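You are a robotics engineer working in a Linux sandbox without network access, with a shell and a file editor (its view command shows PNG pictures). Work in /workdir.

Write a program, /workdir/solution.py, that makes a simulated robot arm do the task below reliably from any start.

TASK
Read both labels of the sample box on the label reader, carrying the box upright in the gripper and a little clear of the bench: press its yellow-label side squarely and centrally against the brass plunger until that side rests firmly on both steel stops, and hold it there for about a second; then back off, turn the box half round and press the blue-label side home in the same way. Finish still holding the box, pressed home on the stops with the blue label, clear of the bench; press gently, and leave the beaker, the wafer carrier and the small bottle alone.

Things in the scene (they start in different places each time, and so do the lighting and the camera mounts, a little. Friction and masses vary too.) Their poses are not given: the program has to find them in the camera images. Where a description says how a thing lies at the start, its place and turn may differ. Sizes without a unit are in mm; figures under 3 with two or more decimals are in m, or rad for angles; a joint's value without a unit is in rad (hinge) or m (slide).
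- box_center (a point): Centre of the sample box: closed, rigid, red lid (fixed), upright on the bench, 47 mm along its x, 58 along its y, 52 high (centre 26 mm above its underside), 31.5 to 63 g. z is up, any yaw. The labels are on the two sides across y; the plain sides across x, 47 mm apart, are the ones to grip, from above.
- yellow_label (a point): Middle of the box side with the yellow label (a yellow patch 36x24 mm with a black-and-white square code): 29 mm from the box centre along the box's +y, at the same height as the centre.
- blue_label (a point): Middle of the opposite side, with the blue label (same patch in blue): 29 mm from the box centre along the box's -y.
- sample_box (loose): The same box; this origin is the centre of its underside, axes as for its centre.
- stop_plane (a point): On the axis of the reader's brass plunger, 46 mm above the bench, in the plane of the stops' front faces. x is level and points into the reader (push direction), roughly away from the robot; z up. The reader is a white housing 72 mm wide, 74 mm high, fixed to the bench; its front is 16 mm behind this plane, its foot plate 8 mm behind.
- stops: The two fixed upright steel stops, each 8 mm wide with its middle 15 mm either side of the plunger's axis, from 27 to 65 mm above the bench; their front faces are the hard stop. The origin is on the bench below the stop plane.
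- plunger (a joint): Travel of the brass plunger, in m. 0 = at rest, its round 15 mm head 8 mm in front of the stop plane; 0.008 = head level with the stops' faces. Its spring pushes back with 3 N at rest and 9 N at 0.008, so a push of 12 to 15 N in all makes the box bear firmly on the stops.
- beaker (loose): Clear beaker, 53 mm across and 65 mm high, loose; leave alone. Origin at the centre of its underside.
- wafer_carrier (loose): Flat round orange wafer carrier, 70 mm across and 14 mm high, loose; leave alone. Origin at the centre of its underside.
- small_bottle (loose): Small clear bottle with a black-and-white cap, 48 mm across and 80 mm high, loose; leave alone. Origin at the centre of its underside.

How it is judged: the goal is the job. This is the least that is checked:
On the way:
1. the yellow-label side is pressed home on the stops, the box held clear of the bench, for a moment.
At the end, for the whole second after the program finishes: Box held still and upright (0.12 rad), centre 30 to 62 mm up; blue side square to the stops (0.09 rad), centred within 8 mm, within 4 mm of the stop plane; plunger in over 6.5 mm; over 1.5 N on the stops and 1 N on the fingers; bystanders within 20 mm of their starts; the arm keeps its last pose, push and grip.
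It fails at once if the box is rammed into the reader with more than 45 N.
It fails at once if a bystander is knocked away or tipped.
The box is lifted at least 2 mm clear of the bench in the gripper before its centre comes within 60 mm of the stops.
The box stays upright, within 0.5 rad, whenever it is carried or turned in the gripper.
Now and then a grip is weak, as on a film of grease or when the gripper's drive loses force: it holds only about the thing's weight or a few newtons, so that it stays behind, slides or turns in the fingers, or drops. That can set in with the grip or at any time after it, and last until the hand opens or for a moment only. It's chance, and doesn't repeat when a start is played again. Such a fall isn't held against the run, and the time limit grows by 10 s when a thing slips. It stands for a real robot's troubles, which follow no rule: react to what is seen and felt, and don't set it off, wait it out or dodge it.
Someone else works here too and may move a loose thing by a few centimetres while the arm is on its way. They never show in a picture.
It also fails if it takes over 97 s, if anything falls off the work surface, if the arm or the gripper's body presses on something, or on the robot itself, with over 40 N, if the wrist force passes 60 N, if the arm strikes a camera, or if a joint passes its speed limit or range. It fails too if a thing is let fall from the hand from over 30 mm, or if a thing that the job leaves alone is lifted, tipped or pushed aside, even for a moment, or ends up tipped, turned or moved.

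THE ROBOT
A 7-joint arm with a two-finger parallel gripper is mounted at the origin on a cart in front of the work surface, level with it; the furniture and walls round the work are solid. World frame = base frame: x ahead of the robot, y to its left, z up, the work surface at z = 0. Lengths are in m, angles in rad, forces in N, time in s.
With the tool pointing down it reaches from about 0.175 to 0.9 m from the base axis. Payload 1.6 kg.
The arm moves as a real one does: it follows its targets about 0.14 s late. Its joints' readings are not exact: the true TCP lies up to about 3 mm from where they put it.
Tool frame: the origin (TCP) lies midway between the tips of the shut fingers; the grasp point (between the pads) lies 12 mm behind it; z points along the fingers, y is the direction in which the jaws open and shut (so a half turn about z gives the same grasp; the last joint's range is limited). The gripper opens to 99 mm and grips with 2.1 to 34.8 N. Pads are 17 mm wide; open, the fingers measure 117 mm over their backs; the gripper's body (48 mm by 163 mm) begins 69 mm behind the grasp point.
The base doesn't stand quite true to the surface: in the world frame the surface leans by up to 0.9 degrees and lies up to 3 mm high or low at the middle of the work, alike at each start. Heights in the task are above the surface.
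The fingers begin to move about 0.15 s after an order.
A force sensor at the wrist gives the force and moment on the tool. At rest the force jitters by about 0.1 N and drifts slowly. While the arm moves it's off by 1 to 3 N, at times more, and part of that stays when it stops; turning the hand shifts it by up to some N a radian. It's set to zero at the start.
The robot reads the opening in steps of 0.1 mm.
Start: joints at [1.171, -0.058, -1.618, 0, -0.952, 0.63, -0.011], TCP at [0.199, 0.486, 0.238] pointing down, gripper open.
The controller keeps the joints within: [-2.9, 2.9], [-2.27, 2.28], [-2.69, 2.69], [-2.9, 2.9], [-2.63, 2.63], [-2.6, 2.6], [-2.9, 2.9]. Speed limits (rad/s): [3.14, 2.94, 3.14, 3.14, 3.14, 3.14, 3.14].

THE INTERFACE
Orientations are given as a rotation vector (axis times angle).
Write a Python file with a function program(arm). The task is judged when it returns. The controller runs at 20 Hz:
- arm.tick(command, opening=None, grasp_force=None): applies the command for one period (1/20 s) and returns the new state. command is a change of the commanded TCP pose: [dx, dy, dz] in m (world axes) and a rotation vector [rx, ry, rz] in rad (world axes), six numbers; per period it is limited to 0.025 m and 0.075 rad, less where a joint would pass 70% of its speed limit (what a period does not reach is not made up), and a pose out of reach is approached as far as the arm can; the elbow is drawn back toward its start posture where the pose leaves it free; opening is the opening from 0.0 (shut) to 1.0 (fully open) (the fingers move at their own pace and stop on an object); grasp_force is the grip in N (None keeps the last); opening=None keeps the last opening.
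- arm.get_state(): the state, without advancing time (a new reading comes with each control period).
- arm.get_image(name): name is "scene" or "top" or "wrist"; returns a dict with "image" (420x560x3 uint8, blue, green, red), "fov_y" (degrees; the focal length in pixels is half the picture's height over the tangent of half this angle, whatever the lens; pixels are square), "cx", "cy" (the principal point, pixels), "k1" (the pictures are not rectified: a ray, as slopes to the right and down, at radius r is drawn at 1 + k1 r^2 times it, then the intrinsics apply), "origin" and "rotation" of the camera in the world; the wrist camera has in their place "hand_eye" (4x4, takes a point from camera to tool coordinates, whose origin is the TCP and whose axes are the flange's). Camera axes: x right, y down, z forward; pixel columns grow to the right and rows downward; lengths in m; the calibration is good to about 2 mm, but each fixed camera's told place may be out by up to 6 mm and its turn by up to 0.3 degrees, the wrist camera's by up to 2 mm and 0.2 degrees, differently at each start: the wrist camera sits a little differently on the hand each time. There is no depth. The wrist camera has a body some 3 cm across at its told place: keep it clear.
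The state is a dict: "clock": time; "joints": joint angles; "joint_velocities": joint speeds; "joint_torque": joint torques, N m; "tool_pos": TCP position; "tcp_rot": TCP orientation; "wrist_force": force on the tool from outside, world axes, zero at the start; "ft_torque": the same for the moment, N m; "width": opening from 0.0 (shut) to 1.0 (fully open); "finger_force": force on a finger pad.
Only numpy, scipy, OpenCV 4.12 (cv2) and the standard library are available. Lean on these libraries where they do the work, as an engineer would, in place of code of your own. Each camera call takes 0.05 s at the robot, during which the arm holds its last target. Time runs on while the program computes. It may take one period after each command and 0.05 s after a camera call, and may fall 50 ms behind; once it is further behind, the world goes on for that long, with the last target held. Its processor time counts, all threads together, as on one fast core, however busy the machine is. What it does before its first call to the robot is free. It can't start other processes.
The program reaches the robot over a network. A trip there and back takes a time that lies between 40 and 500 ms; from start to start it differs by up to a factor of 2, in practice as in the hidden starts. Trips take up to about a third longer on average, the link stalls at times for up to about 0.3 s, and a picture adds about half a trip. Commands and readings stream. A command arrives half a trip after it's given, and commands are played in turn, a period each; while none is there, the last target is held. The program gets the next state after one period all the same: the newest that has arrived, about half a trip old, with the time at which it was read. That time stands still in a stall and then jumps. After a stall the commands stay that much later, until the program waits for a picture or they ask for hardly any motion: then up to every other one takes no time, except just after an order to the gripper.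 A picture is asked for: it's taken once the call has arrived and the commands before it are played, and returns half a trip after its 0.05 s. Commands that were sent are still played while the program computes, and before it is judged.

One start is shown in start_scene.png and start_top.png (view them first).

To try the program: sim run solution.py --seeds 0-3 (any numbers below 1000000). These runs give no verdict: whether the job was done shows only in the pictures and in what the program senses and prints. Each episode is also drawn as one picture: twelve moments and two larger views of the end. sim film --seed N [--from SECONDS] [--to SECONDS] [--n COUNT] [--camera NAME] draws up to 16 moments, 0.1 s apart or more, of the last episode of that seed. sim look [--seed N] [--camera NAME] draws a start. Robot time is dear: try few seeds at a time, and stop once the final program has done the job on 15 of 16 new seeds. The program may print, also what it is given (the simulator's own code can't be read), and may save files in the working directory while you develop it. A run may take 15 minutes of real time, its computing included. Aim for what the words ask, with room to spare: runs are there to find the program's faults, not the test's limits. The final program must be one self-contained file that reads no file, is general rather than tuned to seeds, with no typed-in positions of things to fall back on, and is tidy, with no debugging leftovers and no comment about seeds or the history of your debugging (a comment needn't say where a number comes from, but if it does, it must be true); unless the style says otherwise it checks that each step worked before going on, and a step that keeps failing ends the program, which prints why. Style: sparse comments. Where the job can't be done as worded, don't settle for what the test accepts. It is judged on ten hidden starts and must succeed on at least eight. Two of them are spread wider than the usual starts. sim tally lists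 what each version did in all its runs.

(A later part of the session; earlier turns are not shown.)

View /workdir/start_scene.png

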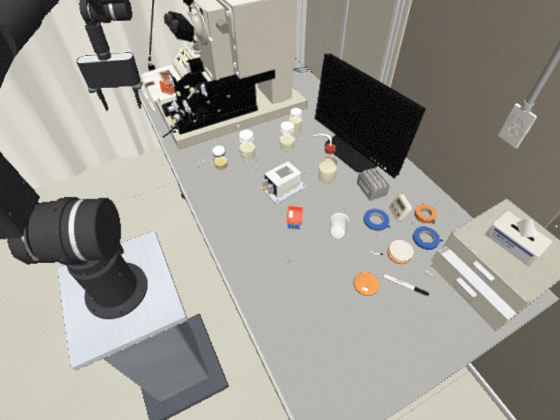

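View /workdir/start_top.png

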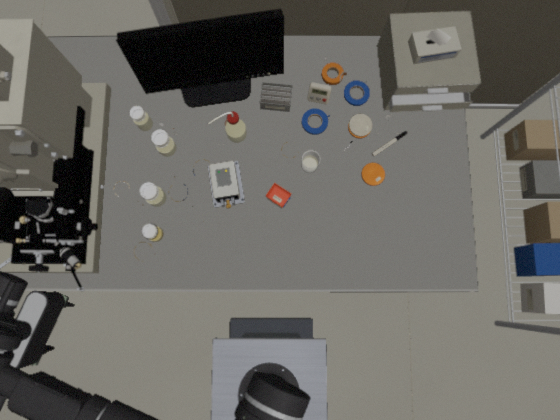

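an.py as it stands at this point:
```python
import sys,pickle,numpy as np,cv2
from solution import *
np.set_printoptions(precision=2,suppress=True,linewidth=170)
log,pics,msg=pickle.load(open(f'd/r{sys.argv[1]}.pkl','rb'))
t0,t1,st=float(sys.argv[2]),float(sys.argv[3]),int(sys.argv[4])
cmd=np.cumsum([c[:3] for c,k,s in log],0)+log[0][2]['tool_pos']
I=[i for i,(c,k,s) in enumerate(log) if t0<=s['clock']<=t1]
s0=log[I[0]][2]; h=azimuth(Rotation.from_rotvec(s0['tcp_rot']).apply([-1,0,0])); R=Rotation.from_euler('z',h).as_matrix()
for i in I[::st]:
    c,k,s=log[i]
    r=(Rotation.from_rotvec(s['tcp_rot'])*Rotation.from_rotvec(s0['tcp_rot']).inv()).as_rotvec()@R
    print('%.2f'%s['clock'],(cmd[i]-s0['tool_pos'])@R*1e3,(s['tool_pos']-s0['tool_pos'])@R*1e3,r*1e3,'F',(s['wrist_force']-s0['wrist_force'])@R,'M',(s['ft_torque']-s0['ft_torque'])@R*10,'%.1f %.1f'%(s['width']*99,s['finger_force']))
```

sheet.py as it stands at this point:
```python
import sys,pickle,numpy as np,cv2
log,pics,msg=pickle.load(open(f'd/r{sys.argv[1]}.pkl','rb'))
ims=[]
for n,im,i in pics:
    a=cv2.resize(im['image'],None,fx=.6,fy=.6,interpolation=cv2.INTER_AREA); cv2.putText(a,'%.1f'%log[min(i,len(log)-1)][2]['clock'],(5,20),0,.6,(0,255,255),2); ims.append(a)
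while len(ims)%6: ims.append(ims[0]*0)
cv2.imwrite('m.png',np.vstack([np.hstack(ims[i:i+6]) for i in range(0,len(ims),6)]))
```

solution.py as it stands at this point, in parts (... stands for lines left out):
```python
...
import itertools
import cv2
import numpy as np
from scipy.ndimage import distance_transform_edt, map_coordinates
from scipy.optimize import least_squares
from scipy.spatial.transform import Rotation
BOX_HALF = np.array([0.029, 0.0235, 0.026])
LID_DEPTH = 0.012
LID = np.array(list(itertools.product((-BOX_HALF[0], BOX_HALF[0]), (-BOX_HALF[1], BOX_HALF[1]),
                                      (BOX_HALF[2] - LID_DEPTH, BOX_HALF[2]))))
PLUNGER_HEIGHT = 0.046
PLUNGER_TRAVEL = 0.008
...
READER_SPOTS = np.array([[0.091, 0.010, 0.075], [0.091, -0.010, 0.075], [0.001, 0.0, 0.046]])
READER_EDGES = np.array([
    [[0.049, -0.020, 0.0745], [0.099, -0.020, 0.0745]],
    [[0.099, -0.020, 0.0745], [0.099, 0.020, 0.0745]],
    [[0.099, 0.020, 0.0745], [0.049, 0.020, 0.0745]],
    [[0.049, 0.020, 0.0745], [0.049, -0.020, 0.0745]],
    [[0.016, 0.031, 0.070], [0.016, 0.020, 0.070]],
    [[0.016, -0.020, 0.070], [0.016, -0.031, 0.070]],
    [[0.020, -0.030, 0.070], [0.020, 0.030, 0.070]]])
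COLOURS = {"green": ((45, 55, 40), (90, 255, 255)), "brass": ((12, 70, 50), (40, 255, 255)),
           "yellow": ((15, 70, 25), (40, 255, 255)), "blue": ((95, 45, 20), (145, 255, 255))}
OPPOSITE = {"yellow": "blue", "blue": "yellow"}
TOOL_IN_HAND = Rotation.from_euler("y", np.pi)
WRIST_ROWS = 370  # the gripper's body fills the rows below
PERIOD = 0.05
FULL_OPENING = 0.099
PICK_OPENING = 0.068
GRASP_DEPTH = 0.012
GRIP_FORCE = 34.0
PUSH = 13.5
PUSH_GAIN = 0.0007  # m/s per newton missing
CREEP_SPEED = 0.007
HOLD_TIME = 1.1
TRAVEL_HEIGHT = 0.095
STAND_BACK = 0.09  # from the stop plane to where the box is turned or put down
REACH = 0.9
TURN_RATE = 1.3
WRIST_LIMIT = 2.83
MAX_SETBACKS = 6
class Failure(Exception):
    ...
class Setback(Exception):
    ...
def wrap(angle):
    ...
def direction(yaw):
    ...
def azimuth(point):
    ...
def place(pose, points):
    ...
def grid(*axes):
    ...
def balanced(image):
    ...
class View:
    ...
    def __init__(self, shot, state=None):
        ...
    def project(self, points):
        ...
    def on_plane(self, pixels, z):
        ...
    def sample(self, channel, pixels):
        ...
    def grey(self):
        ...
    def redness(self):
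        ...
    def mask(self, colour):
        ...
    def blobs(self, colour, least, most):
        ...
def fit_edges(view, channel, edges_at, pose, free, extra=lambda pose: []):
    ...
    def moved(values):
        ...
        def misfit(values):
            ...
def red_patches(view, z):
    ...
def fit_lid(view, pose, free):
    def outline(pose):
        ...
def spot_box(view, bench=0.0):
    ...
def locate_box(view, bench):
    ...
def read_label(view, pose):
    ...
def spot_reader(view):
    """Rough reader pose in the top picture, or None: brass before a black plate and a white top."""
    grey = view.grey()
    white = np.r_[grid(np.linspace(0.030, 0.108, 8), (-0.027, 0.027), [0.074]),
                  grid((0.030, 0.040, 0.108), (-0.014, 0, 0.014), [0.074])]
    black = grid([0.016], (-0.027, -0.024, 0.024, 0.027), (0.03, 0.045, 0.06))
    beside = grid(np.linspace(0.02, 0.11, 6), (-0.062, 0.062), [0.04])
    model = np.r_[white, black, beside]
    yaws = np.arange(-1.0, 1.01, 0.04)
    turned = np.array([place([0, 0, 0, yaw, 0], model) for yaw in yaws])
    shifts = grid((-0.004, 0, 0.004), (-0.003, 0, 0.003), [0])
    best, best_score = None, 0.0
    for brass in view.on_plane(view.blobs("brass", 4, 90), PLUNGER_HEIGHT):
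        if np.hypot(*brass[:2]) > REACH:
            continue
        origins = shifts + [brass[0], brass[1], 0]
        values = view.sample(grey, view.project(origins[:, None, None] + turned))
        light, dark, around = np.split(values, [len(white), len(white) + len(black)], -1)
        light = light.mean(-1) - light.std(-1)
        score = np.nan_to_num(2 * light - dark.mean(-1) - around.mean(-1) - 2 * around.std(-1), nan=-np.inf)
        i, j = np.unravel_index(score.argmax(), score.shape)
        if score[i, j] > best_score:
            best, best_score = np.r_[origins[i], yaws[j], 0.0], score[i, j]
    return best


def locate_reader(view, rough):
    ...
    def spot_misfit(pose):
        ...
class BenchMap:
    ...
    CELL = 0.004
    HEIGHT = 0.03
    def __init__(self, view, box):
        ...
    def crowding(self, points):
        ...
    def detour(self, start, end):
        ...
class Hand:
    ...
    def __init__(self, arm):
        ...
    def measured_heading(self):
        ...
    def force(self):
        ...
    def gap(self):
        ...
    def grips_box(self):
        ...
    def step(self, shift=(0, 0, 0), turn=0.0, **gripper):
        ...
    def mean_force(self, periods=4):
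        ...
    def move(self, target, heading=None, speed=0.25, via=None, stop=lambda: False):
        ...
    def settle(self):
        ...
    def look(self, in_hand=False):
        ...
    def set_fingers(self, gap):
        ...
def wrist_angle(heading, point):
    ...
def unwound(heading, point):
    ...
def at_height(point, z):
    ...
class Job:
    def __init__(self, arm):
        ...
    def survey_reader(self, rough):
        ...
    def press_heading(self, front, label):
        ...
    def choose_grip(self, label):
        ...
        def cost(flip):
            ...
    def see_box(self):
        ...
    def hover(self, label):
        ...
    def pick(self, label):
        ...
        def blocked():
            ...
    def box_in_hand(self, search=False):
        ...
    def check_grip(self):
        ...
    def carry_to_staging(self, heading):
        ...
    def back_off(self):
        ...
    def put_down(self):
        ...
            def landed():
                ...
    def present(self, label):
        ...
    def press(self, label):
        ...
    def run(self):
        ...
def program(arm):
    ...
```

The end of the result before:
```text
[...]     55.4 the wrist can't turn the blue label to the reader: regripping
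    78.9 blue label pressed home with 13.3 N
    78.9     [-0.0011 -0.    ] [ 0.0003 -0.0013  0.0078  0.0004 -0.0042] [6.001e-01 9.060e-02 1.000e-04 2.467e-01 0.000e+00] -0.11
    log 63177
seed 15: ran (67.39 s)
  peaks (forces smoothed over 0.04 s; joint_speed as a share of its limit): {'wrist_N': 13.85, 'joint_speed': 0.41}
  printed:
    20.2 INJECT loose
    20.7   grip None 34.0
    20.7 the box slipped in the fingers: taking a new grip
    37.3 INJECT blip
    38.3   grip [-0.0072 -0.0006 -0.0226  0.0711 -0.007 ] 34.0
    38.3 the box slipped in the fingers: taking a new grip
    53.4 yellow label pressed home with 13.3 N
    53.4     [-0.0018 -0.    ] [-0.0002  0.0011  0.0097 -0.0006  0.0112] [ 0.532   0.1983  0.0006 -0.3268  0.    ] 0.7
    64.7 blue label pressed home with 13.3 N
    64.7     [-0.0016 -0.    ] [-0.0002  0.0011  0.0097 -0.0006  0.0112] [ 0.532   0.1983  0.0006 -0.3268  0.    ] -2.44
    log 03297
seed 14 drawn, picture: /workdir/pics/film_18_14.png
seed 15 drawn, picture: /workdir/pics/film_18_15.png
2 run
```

```bash
cd /workdir; python3 an.py 63177 20 30 4 | cut -c1-170;  python3 sheet.py 63177; sed -i '/# DEV/d; s/best, best_score = None, 0.0/best, best_score = None, 50.0/' solution.py; sed -n '/^class Hand/,$p' solution.py
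```

View /workdir/m.png

```text
20.01 [ 5.39 -0.74  0.71] [0. 0. 0.] [0. 0. 0.] F [0. 0. 0.] M [0. 0. 0.] 46.4 33.9
20.20 [ 5.57 -0.74  0.71] [-0.02  0.01 -0.05] [ 0.08  0.74 -0.02] F [-0.46 -0.02  0.08] M [-0.02  0.71  0.15] 46.4 33.9
20.40 [ 5.7  -0.74  0.71] [-0.03  0.03 -0.13] [0.13 1.24 0.02] F [-0.75 -0.06  0.28] M [-0.06  0.9   0.09] 46.4 34.0
20.61 [ 5.79 -0.74  0.71] [ 0.6   0.   -0.14] [ 0.   -0.24 -0.12] F [ 9.65  0.65 -3.57] M [  1.65 -18.8   -0.3 ] 46.7 34.0
20.99 [ 1.62 -0.74  0.71] [ 8.06 -0.53  2.21] [ -1.95 -18.19   0.3 ] F [12.53  0.85 -2.32] M [  1.19 -20.54  -0.2 ] 47.8 34.0
21.19 [-13.48  -0.76   0.71] [2.04 0.09 0.76] [ -1.48 -13.86   0.73] F [12.75  1.08 -2.6 ] M [  1.13 -20.74  -0.03] 47.8 34.0
21.39 [-28.89  -0.78   0.71] [-12.59   0.02   1.45] [ -1.48 -13.9    0.73] F [12.25  0.59 -2.52] M [  1.01 -20.57  -0.27] 47.8 34.0
21.59 [-44.31  -0.79   0.71] [-26.99  -0.35   1.89] [ -1.59 -14.86   0.26] F [12.83  0.86 -2.8 ] M [  1.01 -20.63  -0.15] 47.8 34.0
21.79 [-58.12  -0.81   0.71] [-42.61  -0.45   1.41] [ -1.49 -13.88   0.12] F [13.07  0.93 -2.11] M [  1.01 -20.58  -0.21] 47.8 34.0
21.99 [-59.72  -0.81   0.71] [-56.18  -0.46   1.7 ] [ -1.51 -14.02   0.04] F [12.41  0.73 -2.55] M [  1.14 -20.28  -0.19] 47.8 34.0
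22.19 [-59.72  -0.81   0.71] [-58.73  -0.53   1.82] [ -1.63 -15.03   0.12] F [12.25  0.57 -2.25] M [  1.05 -20.66  -0.15] 47.8 34.0
22.56 [-59.72  -0.81  -0.08] [-59.43  -0.45   1.11] [ -1.44 -13.63   0.16] F [12.45  0.59 -2.28] M [  1.04 -20.63  -0.21] 47.8 34.0
22.77 [-59.72  -0.81  -1.67] [-59.82  -0.41   0.71] [ -1.38 -12.96   0.17] F [12.49  0.72 -2.15] M [  1.24 -20.48  -0.2 ] 47.8 34.0
22.97 [-59.72  -0.81  -3.25] [-59.6   -0.44  -0.81] [ -1.44 -13.57   0.14] F [12.36  0.86 -2.2 ] M [  1.12 -20.57  -0.09] 47.8 34.0
23.17 [-59.72  -0.81  -4.84] [-59.53  -0.46  -2.49] [ -1.47 -13.67   0.14] F [12.46  0.77 -2.16] M [  1.   -20.72  -0.2 ] 47.8 34.0
23.37 [-59.72  -0.81  -6.43] [-59.47  -0.46  -4.04] [ -1.46 -13.82   0.13] F [12.4   0.54 -1.89] M [  1.12 -20.59  -0.23] 47.8 34.0
23.56 [-59.72  -0.81  -8.01] [-59.44  -0.47  -5.56] [ -1.49 -13.9    0.17] F [12.87  0.65 -2.23] M [  1.1  -20.63  -0.23] 47.8 34.0
23.77 [-59.72  -0.81  -9.6 ] [-59.46  -0.48  -7.22] [ -1.5  -13.87   0.12] F [12.4   0.42 -2.36] M [  1.06 -20.66  -0.24] 47.8 34.0
23.96 [-59.72  -0.81 -11.18] [-59.45  -0.47  -8.73] [ -1.49 -13.89   0.13] F [12.06  0.47 -2.25] M [  1.15 -20.59  -0.28] 47.8 34.0
24.17 [-59.72  -0.81 -12.77] [-59.45  -0.47 -10.4 ] [ -1.49 -13.87   0.13] F [12.27  0.81 -2.4 ] M [  1.16 -20.64  -0.17] 47.8 34.0
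24.37 [-59.72  -0.81 -14.36] [-59.42  -0.47 -11.96] [ -1.49 -13.95   0.14] F [12.01  0.71 -2.27] M [  0.95 -20.58  -0.28] 47.8 34.0
24.57 [-59.72  -0.81 -15.94] [-59.43  -0.47 -13.55] [ -1.5  -13.92   0.17] F [12.31  0.7  -2.09] M [  1.01 -20.58  -0.23] 47.8 34.0
24.77 [-59.72  -0.81 -17.53] [-59.45  -0.47 -15.15] [ -1.5  -13.86   0.16] F [12.28  0.75 -2.23] M [  1.12 -20.69  -0.11] 47.8 34.0
24.97 [-59.72  -0.81 -19.11] [-59.43  -0.47 -16.74] [ -1.5  -13.91   0.16] F [12.49  0.61 -2.02] M [  1.14 -20.61  -0.18] 47.8 34.0
25.15 [-59.72  -0.81 -20.7 ] [-59.42  -0.46 -18.18] [ -1.48 -13.93   0.17] F [12.38  0.56 -2.28] M [  1.1  -20.55  -0.27] 47.8 34.0
25.37 [-59.72  -0.81 -22.28] [-59.43  -0.47 -19.9 ] [ -1.49 -13.92   0.14] F [12.08  0.46 -2.56] M [  0.92 -20.51  -0.2 ] 47.8 34.0
25.56 [-59.72  -0.81 -23.87] [-59.44  -0.47 -21.42] [ -1.49 -13.9    0.14] F [12.02  0.57 -2.53] M [  1.23 -20.53  -0.23] 47.8 34.0
25.77 [-59.72  -0.81 -24.27] [-59.46  -0.47 -23.06] [ -1.48 -13.83   0.14] F [11.97  0.71 -2.44] M [  1.13 -20.58  -0.19] 47.8 0.0
25.96 [-59.72  -0.81 -24.27] [-59.48  -0.47 -23.63] [ -1.47 -13.78   0.16] F [12.26  0.79 -2.37] M [  1.15 -20.57  -0.18] 55.2 0.0
26.17 [-59.72  -0.81 -22.89] [-59.43  -0.48 -23.65] [ -1.51 -13.89   0.15] F [12.3   0.68 -2.34] M [  1.08 -20.52  -0.15] 67.9 0.0
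26.37 [-59.72  -0.81  -3.38] [-59.71  -0.43 -22.82] [ -1.42 -13.38   0.13] F [12.42  0.26 -2.46] M [  1.07 -20.73  -0.26] 68.0 0.0
26.57 [-59.72  -0.81  24.46] [-60.21  -0.38  -5.59] [ -1.24 -11.74   0.14] F [12.49  0.83 -2.47] M [  1.09 -20.61  -0.07] 68.0 0.0
26.77 [-59.72  -0.81  50.92] [-58.53  -0.57  23.65] [ -1.82 -16.54   0.19] F [11.9   0.21 -2.15] M [  1.13 -20.85  -0.36] 68.0 0.0
26.97 [-59.72  -0.81  59.26] [-58.62  -0.55  49.31] [ -1.78 -16.29   0.18] F [11.74  0.28 -1.83] M [  1.14 -20.69  -0.2 ] 68.0 0.0
27.16 [-59.72  -0.81  59.26] [-58.78  -0.55  59.46] [ -1.73 -15.95   0.12] F [12.49  0.57 -2.11] M [  1.18 -20.54  -0.13] 68.0 0.0
27.53 [-59.72  -0.81  59.64] [-59.74  -0.43  59.39] [ -1.35 -12.95   0.13] F [12.77  0.65 -2.45] M [  1.19 -20.67  -0.14] 68.0 0.0
27.74 [-59.72  -0.81  76.76] [-59.96  -0.4   60.19] [ -1.25 -12.05   0.16] F [12.22  0.54 -2.43] M [  1.15 -20.62  -0.02] 68.0 0.0
27.94 [-59.72  -0.81 104.76] [-60.2   -0.38  74.98] [ -1.14 -11.11   0.16] F [11.49  0.87 -2.78] M [  1.18 -20.54  -0.21] 68.0 0.0
28.14 [-59.72  -0.81 127.28] [-58.72  -0.56 103.89] [ -1.74 -16.09   0.13] F [12.67  0.41 -2.33] M [  1.26 -20.63  -0.26] 68.0 0.0
28.33 [-59.72  -0.81 129.26] [-58.34  -0.6  125.82] [ -1.93 -17.51   0.16] F [11.78  1.13 -1.01] M [  1.15 -20.62  -0.21] 68.0 0.0
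28.53 [-59.72  -0.81 129.26] [-59.5   -0.46 129.52] [ -1.49 -14.     0.13] F [12.47  0.76 -2.35] M [  0.97 -20.59  -0.18] 68.0 0.0
28.91 [-59.72  -0.81 131.24] [-59.59  -0.44 129.6 ] [ -1.4  -13.32   0.14] F [12.41  0.44 -2.26] M [  1.12 -20.57  -0.28] 68.0 0.0
29.11 [-59.72  -0.81 153.76] [-60.12  -0.38 131.47] [ -1.15 -11.28   0.14] F [12.37  0.74 -2.96] M [  1.12 -20.62  -0.37] 68.0 0.0
29.31 [-59.72  -0.81 181.76] [-59.55  -0.46 152.  ] [ -1.35 -12.84   0.14] F [12.53 -0.09 -2.61] M [  1.22 -20.5   -0.25] 68.0 0.0
29.52 [-59.72  -0.81 198.88] [-58.95  -0.52 180.63] [ -1.69 -15.67   0.17] F [12.56  0.69 -2.3 ] M [  1.2 -20.6  -0.1] 68.0 0.0
29.72 [-59.72  -0.81 199.26] [-58.52  -0.59 198.47] [ -1.88 -17.01   0.15] F [12.56  1.01 -1.81] M [  1.05 -20.57  -0.15] 68.0 0.0
29.92 [-59.72  -0.81 199.26] [-59.69  -0.42 199.44] [ -1.41 -13.4    0.15] F [12.17  0.53 -2.35] M [  1.1  -20.62  -0.13] 68.0 0.0
class Hand:
    """Moves the downward-pointing hand and keeps track of its commanded pose."""

    def __init__(self, arm):
        self.arm = arm
        self.state = arm.get_state()
        self.pos = np.array(self.state["tool_pos"])
        self.heading = self.measured_heading()
        self.watch_grip = False

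    def measured_heading(self):
        return azimuth(Rotation.from_rotvec(self.state["tcp_rot"]).apply([-1, 0, 0]))

    @property
    def force(self):
        return np.array(self.state["wrist_force"])

    @property
    def gap(self):
        return self.state["width"] * FULL_OPENING

    def grips_box(self):
        return abs(self.gap - 2 * BOX_HALF[1]) < 0.004

    def step(self, shift=(0, 0, 0), turn=0.0, **gripper):
        self.state = self.arm.tick(np.r_[shift, 0, 0, turn], **gripper)
        self.pos = self.pos + shift
        self.heading += turn
        if self.watch_grip and not self.grips_box():
            raise Setback("the box left the fingers")
        if self.watch_grip and self.state["finger_force"] < GRIP_FORCE / 2:
            raise Setback("the grip lost its force")

    def mean_force(self, periods=4):
        readings = []
        for _ in range(periods):
            self.step()
            readings.append(self.force)
        return np.mean(readings, 0)

    def move(self, target, heading=None, speed=0.25, via=None, stop=lambda: False):
        """Send a smooth move; returns False if the stop condition cut it short."""
        corners = np.array([self.pos, target] if via is None else [self.pos, via, target])
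        marks = np.r_[0, np.cumsum(np.linalg.norm(np.diff(corners, axis=0), axis=1) + 1e-9)]
        start = self.heading
        turn = 0.0 if heading is None else heading - start
        cruise = max(marks[-1] / speed, abs(turn) / TURN_RATE, 2 * PERIOD)
        ramp = np.hanning(int(np.clip(4 + 60 * marks[-1] + 6 * abs(turn), 4, 12)))[1:-1]
        rates = np.convolve(np.ones(int(np.ceil(cruise / PERIOD))), ramp)
        for done in np.cumsum(rates) / rates.sum():
            point = np.array([np.interp(done * marks[-1], marks, axis) for axis in corners.T])
            allowed = azimuth(point) + np.array([-1, 1]) * (WRIST_LIMIT + 0.03)
            self.step(point - self.pos, np.clip(start + done * turn, *allowed) - self.heading)
            if stop():
                return False
        return True

    def settle(self):
        """Wait until the arm has come to rest at its commanded pose."""
        still = 0
        for _ in range(50):
            self.step()
            near = (np.linalg.norm(self.state["tool_pos"] - self.pos) < 0.005
                    and abs(wrap(self.measured_heading() - self.heading)) < 0.02)
            still = still + 1 if near and np.abs(self.state["joint_velocities"]).max() < 0.015 else 0
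            if still >= 2:
                return
        raise Failure("the arm does not reach its target")

    def look(self, in_hand=False):
        shot = self.arm.get_image("wrist")
        self.step()
        return View(shot, None if in_hand else self.state)

    def set_fingers(self, gap):
        """Move the fingers towards a gap and wait until they are there or have gripped."""
        self.step(opening=gap / FULL_OPENING, grasp_force=GRIP_FORCE)
        gaps = []
        for _ in range(60):
            self.step()
            gaps.append(self.gap)
            gripped = gap == 0 and self.state["finger_force"] > 1 and len(gaps) > 4 and np.ptp(gaps[-4:]) < 0.0003
            if gripped or abs(self.gap - gap) < 0.004:
                return


def wrist_angle(heading, point):
    """How far the last joint is turned with the hand at this heading over this point."""
    return wrap(heading - azimuth(point))


def unwound(heading, point):
    """The same heading, counted so that turning to it never crosses the last joint's limit."""
    return azimuth(point) + wrist_angle(heading, point)


def at_height(point, z):
    return np.r_[point[:2], z]


class Job:
    def __init__(self, arm):
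        self.hand = Hand(arm)
        top = View(arm.get_image("top"))
        self.box, rough_reader = spot_box(top), spot_reader(top)
        if self.box is None or rough_reader is None:
            raise Failure("the top picture does not show both the box and the reader")
        self.map = BenchMap(top, self.box)
        self.front = None  # label on the box's +x side; in the hand, that side faces the camera
        self.grip = None   # pose of the box in the hand frame when it was gripped
        self.reader = self.survey_reader(rough_reader)
        spots = place(self.reader, grid((-STAND_BACK, -STAND_BACK - 0.02), (0, -0.02, 0.02, -0.04, 0.04), [0]))
        self.staging = spots[(self.map.crowding(spots) + 15 * np.linalg.norm(spots - spots[0], axis=1)).argmin()]

    def survey_reader(self, rough):
        hand = self.hand
        hand.step(opening=PICK_OPENING / FULL_OPENING)
        for height in (0.135, 0.19):
            target = place(rough, [0.012, 0, height])
            inward = at_height((hand.pos + target) * 0.43, max(hand.pos[2], height))
            far = np.linalg.norm(target - hand.pos) > 0.2
            hand.move(target, unwound(rough[3], target), via=inward if far else None)
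            hand.settle()
            pose = locate_reader(hand.look(), rough)
            if pose is not None:
                return pose
        raise Failure("the wrist camera does not find the reader")

    def press_heading(self, front, label):
        """Heading that turns a label to the reader, or None if the last joint can't give it."""
        home = place(self.reader, [-BOX_HALF[0], 0, 0])
        heading = self.reader[3] + (0 if front == label else np.pi)
        return unwound(heading, home) if abs(wrist_angle(heading, home)) < WRIST_LIMIT else None

    def choose_grip(self, label):
        """Turn the box frame to the better of the two grips; returns that grip's heading."""
        def cost(flip):
            heading = self.box[3] + np.pi * flip
            front = OPPOSITE.get(self.front) if flip else self.front
            return (100 * (abs(wrist_angle(heading, self.box)) > WRIST_LIMIT)
                    + 10 * (front is not None and self.press_heading(front, label) is None)
                    + abs(unwound(heading, self.box) - self.hand.heading))

        if cost(True) < cost(False):
            self.box[3] += np.pi
            self.front = OPPOSITE.get(self.front)
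        return unwound(self.box[3], self.box)

    def see_box(self):
        """Update the box's pose and label from a wrist picture; returns whether it was seen."""
        self.hand.settle()
        view = self.hand.look()
        pose = locate_box(view, self.reader[2])
        if pose is None:
            rough = spot_box(view)
            if rough is not None:
                self.box[:2] = rough[:2]
            return False
        pose[3] = self.hand.heading + wrap(2 * (pose[3] - self.hand.heading)) / 2
        self.box, self.front = pose, read_label(view, pose)
        return True

    def hover(self, label):
        """Bring the open hand just above the box, lined up with it."""
        hand, bench = self.hand, self.reader[2]
        misses, seen = 0, False
        for _ in range(9):
            heading = self.choose_grip(label)
            offset, turn = np.linalg.norm(self.box[:2] - hand.pos[:2]), abs(heading - hand.heading)
            lid = self.box[2] + BOX_HALF[2]
            if seen and self.front and offset < 0.006 and turn < 0.06 and hand.pos[2] < lid + 0.025:
                return heading
            if misses:
                height = bench + TRAVEL_HEIGHT + 0.07 * misses
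            elif seen and offset < 0.04 and turn < 0.4:
                height = lid + 0.016
            else:
                height = bench + TRAVEL_HEIGHT
            if hand.pos[2] < height - 0.01:
                hand.move(at_height(hand.pos, height), speed=0.15)
            ahead = 0.025 * direction(heading) if seen and self.front is None else 0
            hand.move(at_height(self.box[:3] + ahead, height), heading)
            seen = self.see_box()
            misses = 0 if seen else misses + 1
            if misses > 2:
                raise Failure("the box is lost or no longer upright")
        raise Failure("could not line the hand up with the box and its label")

    def pick(self, label):
        hand = self.hand
        heading = self.hover(label)
        grasp = self.box[:3] - [0, 0, GRASP_DEPTH]
        hand.move(at_height(grasp, hand.pos[2]), heading)
        rest = hand.force

        def blocked():
            return hand.force[2] - rest[2] > 7

        past_lid = at_height(grasp, self.box[2] + BOX_HALF[2] - 0.008)
        if not (hand.move(past_lid, speed=0.025, stop=blocked) and hand.move(grasp, speed=0.06, stop=blocked)):
            hand.move(hand.pos + [0, 0, 0.04])
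            raise Setback("the fingers met something on the way down")
        hand.settle()
        hand.set_fingers(0)
        self.grip = np.array([0, 0, GRASP_DEPTH, 0, 0])
        pose = self.box_in_hand(search=True)
        if not hand.grips_box() or pose is None or abs(pose[0]) > 0.008 or abs(pose[4]) > 0.12:
            raise Setback("the fingers did not close squarely on the box")
        self.grip = pose
        hand.watch_grip = True
        hand.move(hand.pos + [0, 0, PLUNGER_HEIGHT - BOX_HALF[2]], speed=0.06)
        hand.settle()
        self.check_grip()

    def box_in_hand(self, search=False):
        """Pose of the gripped box in the hand frame, or None."""
        view = self.hand.look(in_hand=True)
        shifts = grid((0, -0.009, 0.009), [0], (0, -0.010, -0.020), [0], [0])
        for shift in shifts if search else shifts[:1]:
            pose, share = fit_lid(view, self.grip + shift, [0, 1, 2, 3, 4])
            if share > 0.6:
                return pose
        return None

    def check_grip(self):
        pose = self.box_in_hand()
        if pose is None or np.linalg.norm(pose[:3] - self.grip[:3]) > 0.002 or abs(pose[4] - self.grip[4]) > 0.05:
            raise Setback("the box slipped in the fingers")

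    def carry_to_staging(self, heading):
        hand = self.hand
        target = self.staging + [0, 0, PLUNGER_HEIGHT - self.grip[2]]
        hand.move(target, heading, speed=0.15, via=self.map.detour(hand.pos, target))

    def back_off(self):
        """Withdraw along the plunger's axis if the hand is in front of the stops."""
        hand, axis = self.hand, direction(self.reader[3])
        offset = (hand.pos - self.reader[:3])[:2]
        if np.linalg.norm(offset) < 0.075:
            hand.move(hand.pos - axis * (STAND_BACK + offset @ axis[:2]), speed=0.08)

    def put_down(self):
        """Lower the box until the bench is felt, and open the hand."""
        hand = self.hand
        hand.watch_grip = False
        if self.grip is not None and hand.grips_box():
            self.back_off()
            hand.settle()
            pose, rest = self.box_in_hand(search=True), hand.force

            def landed():
                return hand.force[2] - rest[2] > 3

            corners = place(self.grip if pose is None else pose, grid(*np.outer(BOX_HALF, (-1, 1))))
            touch = min(self.reader[2] - corners[:, 2].min(), hand.pos[2])
            if pose is not None:
                hand.move(at_height(hand.pos, min(touch + 0.003, hand.pos[2])), speed=0.05, stop=landed)
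            if not hand.move(at_height(hand.pos, touch - 0.005), speed=0.004 if pose is not None else 0.008, stop=landed):
                hand.step([0, 0, hand.state["tool_pos"][2] + 0.001 - hand.pos[2]])
        hand.set_fingers(PICK_OPENING)
        if self.grip is not None:
            self.box = np.r_[hand.pos[:2], self.reader[2] + BOX_HALF[2], hand.heading, 0]
        self.grip = None

    def present(self, label):
        """Bring the box to the staging point with the label towards the reader."""
        for _ in range(3):
            if self.grip is None:
                self.pick(label)
            heading = self.press_heading(self.front, label)
            if heading is not None:
                self.carry_to_staging(heading)
                self.hand.settle()
                self.check_grip()
                return
            print(f"the wrist can't turn the {label} label to the reader: regripping")
            side = np.sign(wrist_angle(self.hand.heading, self.hand.pos)) or 1
            self.carry_to_staging(azimuth(self.staging) + side * np.pi / 2)
            self.put_down()
        raise Failure(f"found no grip that turns the {label} label to the reader")

    def press(self, label):
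        hand, axis = self.hand, direction(self.reader[3])
        heading = self.press_heading(self.front, label) - self.grip[3]
        # The fingers centre the box, so a sideways offset in the picture is the camera's error.
        reach = BOX_HALF[0] + self.grip[0] * (1 if self.front == label else -1)
        home = place(self.reader, [-reach, -self.grip[1], PLUNGER_HEIGHT - self.grip[2]])
        hand.move(home - axis * (PLUNGER_TRAVEL + 0.007), heading, speed=0.08, via=home - axis * 0.045)
        hand.settle()
        self.check_grip()
        rest = hand.mean_force()
        held, peak, next_check, depth_firm = 0, 0.0, -0.005, None
        for _ in range(240):
            push = (rest - hand.force) @ axis
            depth = (hand.state["tool_pos"] - home) @ axis
            peak = max(peak, push)
            if depth > next_check or push < peak - 2:
                self.check_grip()
                peak, next_check = push, depth + 0.003
            if depth > 0.008:
                raise Setback("no stop was felt")
            if depth_firm is None and push > PUSH - 3:
                depth_firm = depth
            held = held + 1 if abs(push - PUSH) < 1.2 else 0
            if held > HOLD_TIME / PERIOD:
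                break
            hand.step(axis * PERIOD * (CREEP_SPEED if push < PUSH / 2 else PUSH_GAIN * (PUSH - push)))
        else:
            raise Setback("the push did not settle")
        # On the spring alone, the last 3 N would have moved the box another 4 mm.
        if depth - depth_firm > 0.002 or depth < -0.007:
            raise Setback("the box is not on the stops")
        self.check_grip()
        if abs((rest - hand.mean_force(2)) @ axis - PUSH) > 2:
            raise Setback("the push did not hold")
        print(f"{label} label pressed home with {push:.1f} N")

    def run(self):
        labels, setbacks = ["yellow", "blue"], 0
        while True:
            try:
                self.present(labels[0])
                self.press(labels[0])
                labels.pop(0)
                if not labels:
                    return
                self.back_off()
            except Setback as setback:
                print(f"{setback}: taking a new grip")
                setbacks += 1
                self.put_down()
                if setbacks >= MAX_SETBACKS:
                    raise Failure(f"{setback}, after {setbacks} tries") from None


def program(arm):
    cv2.setNumThreads(1)
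    try:
        Job(arm).run()
    except Failure as failure:
        print(f"stopped: {failure}")
```

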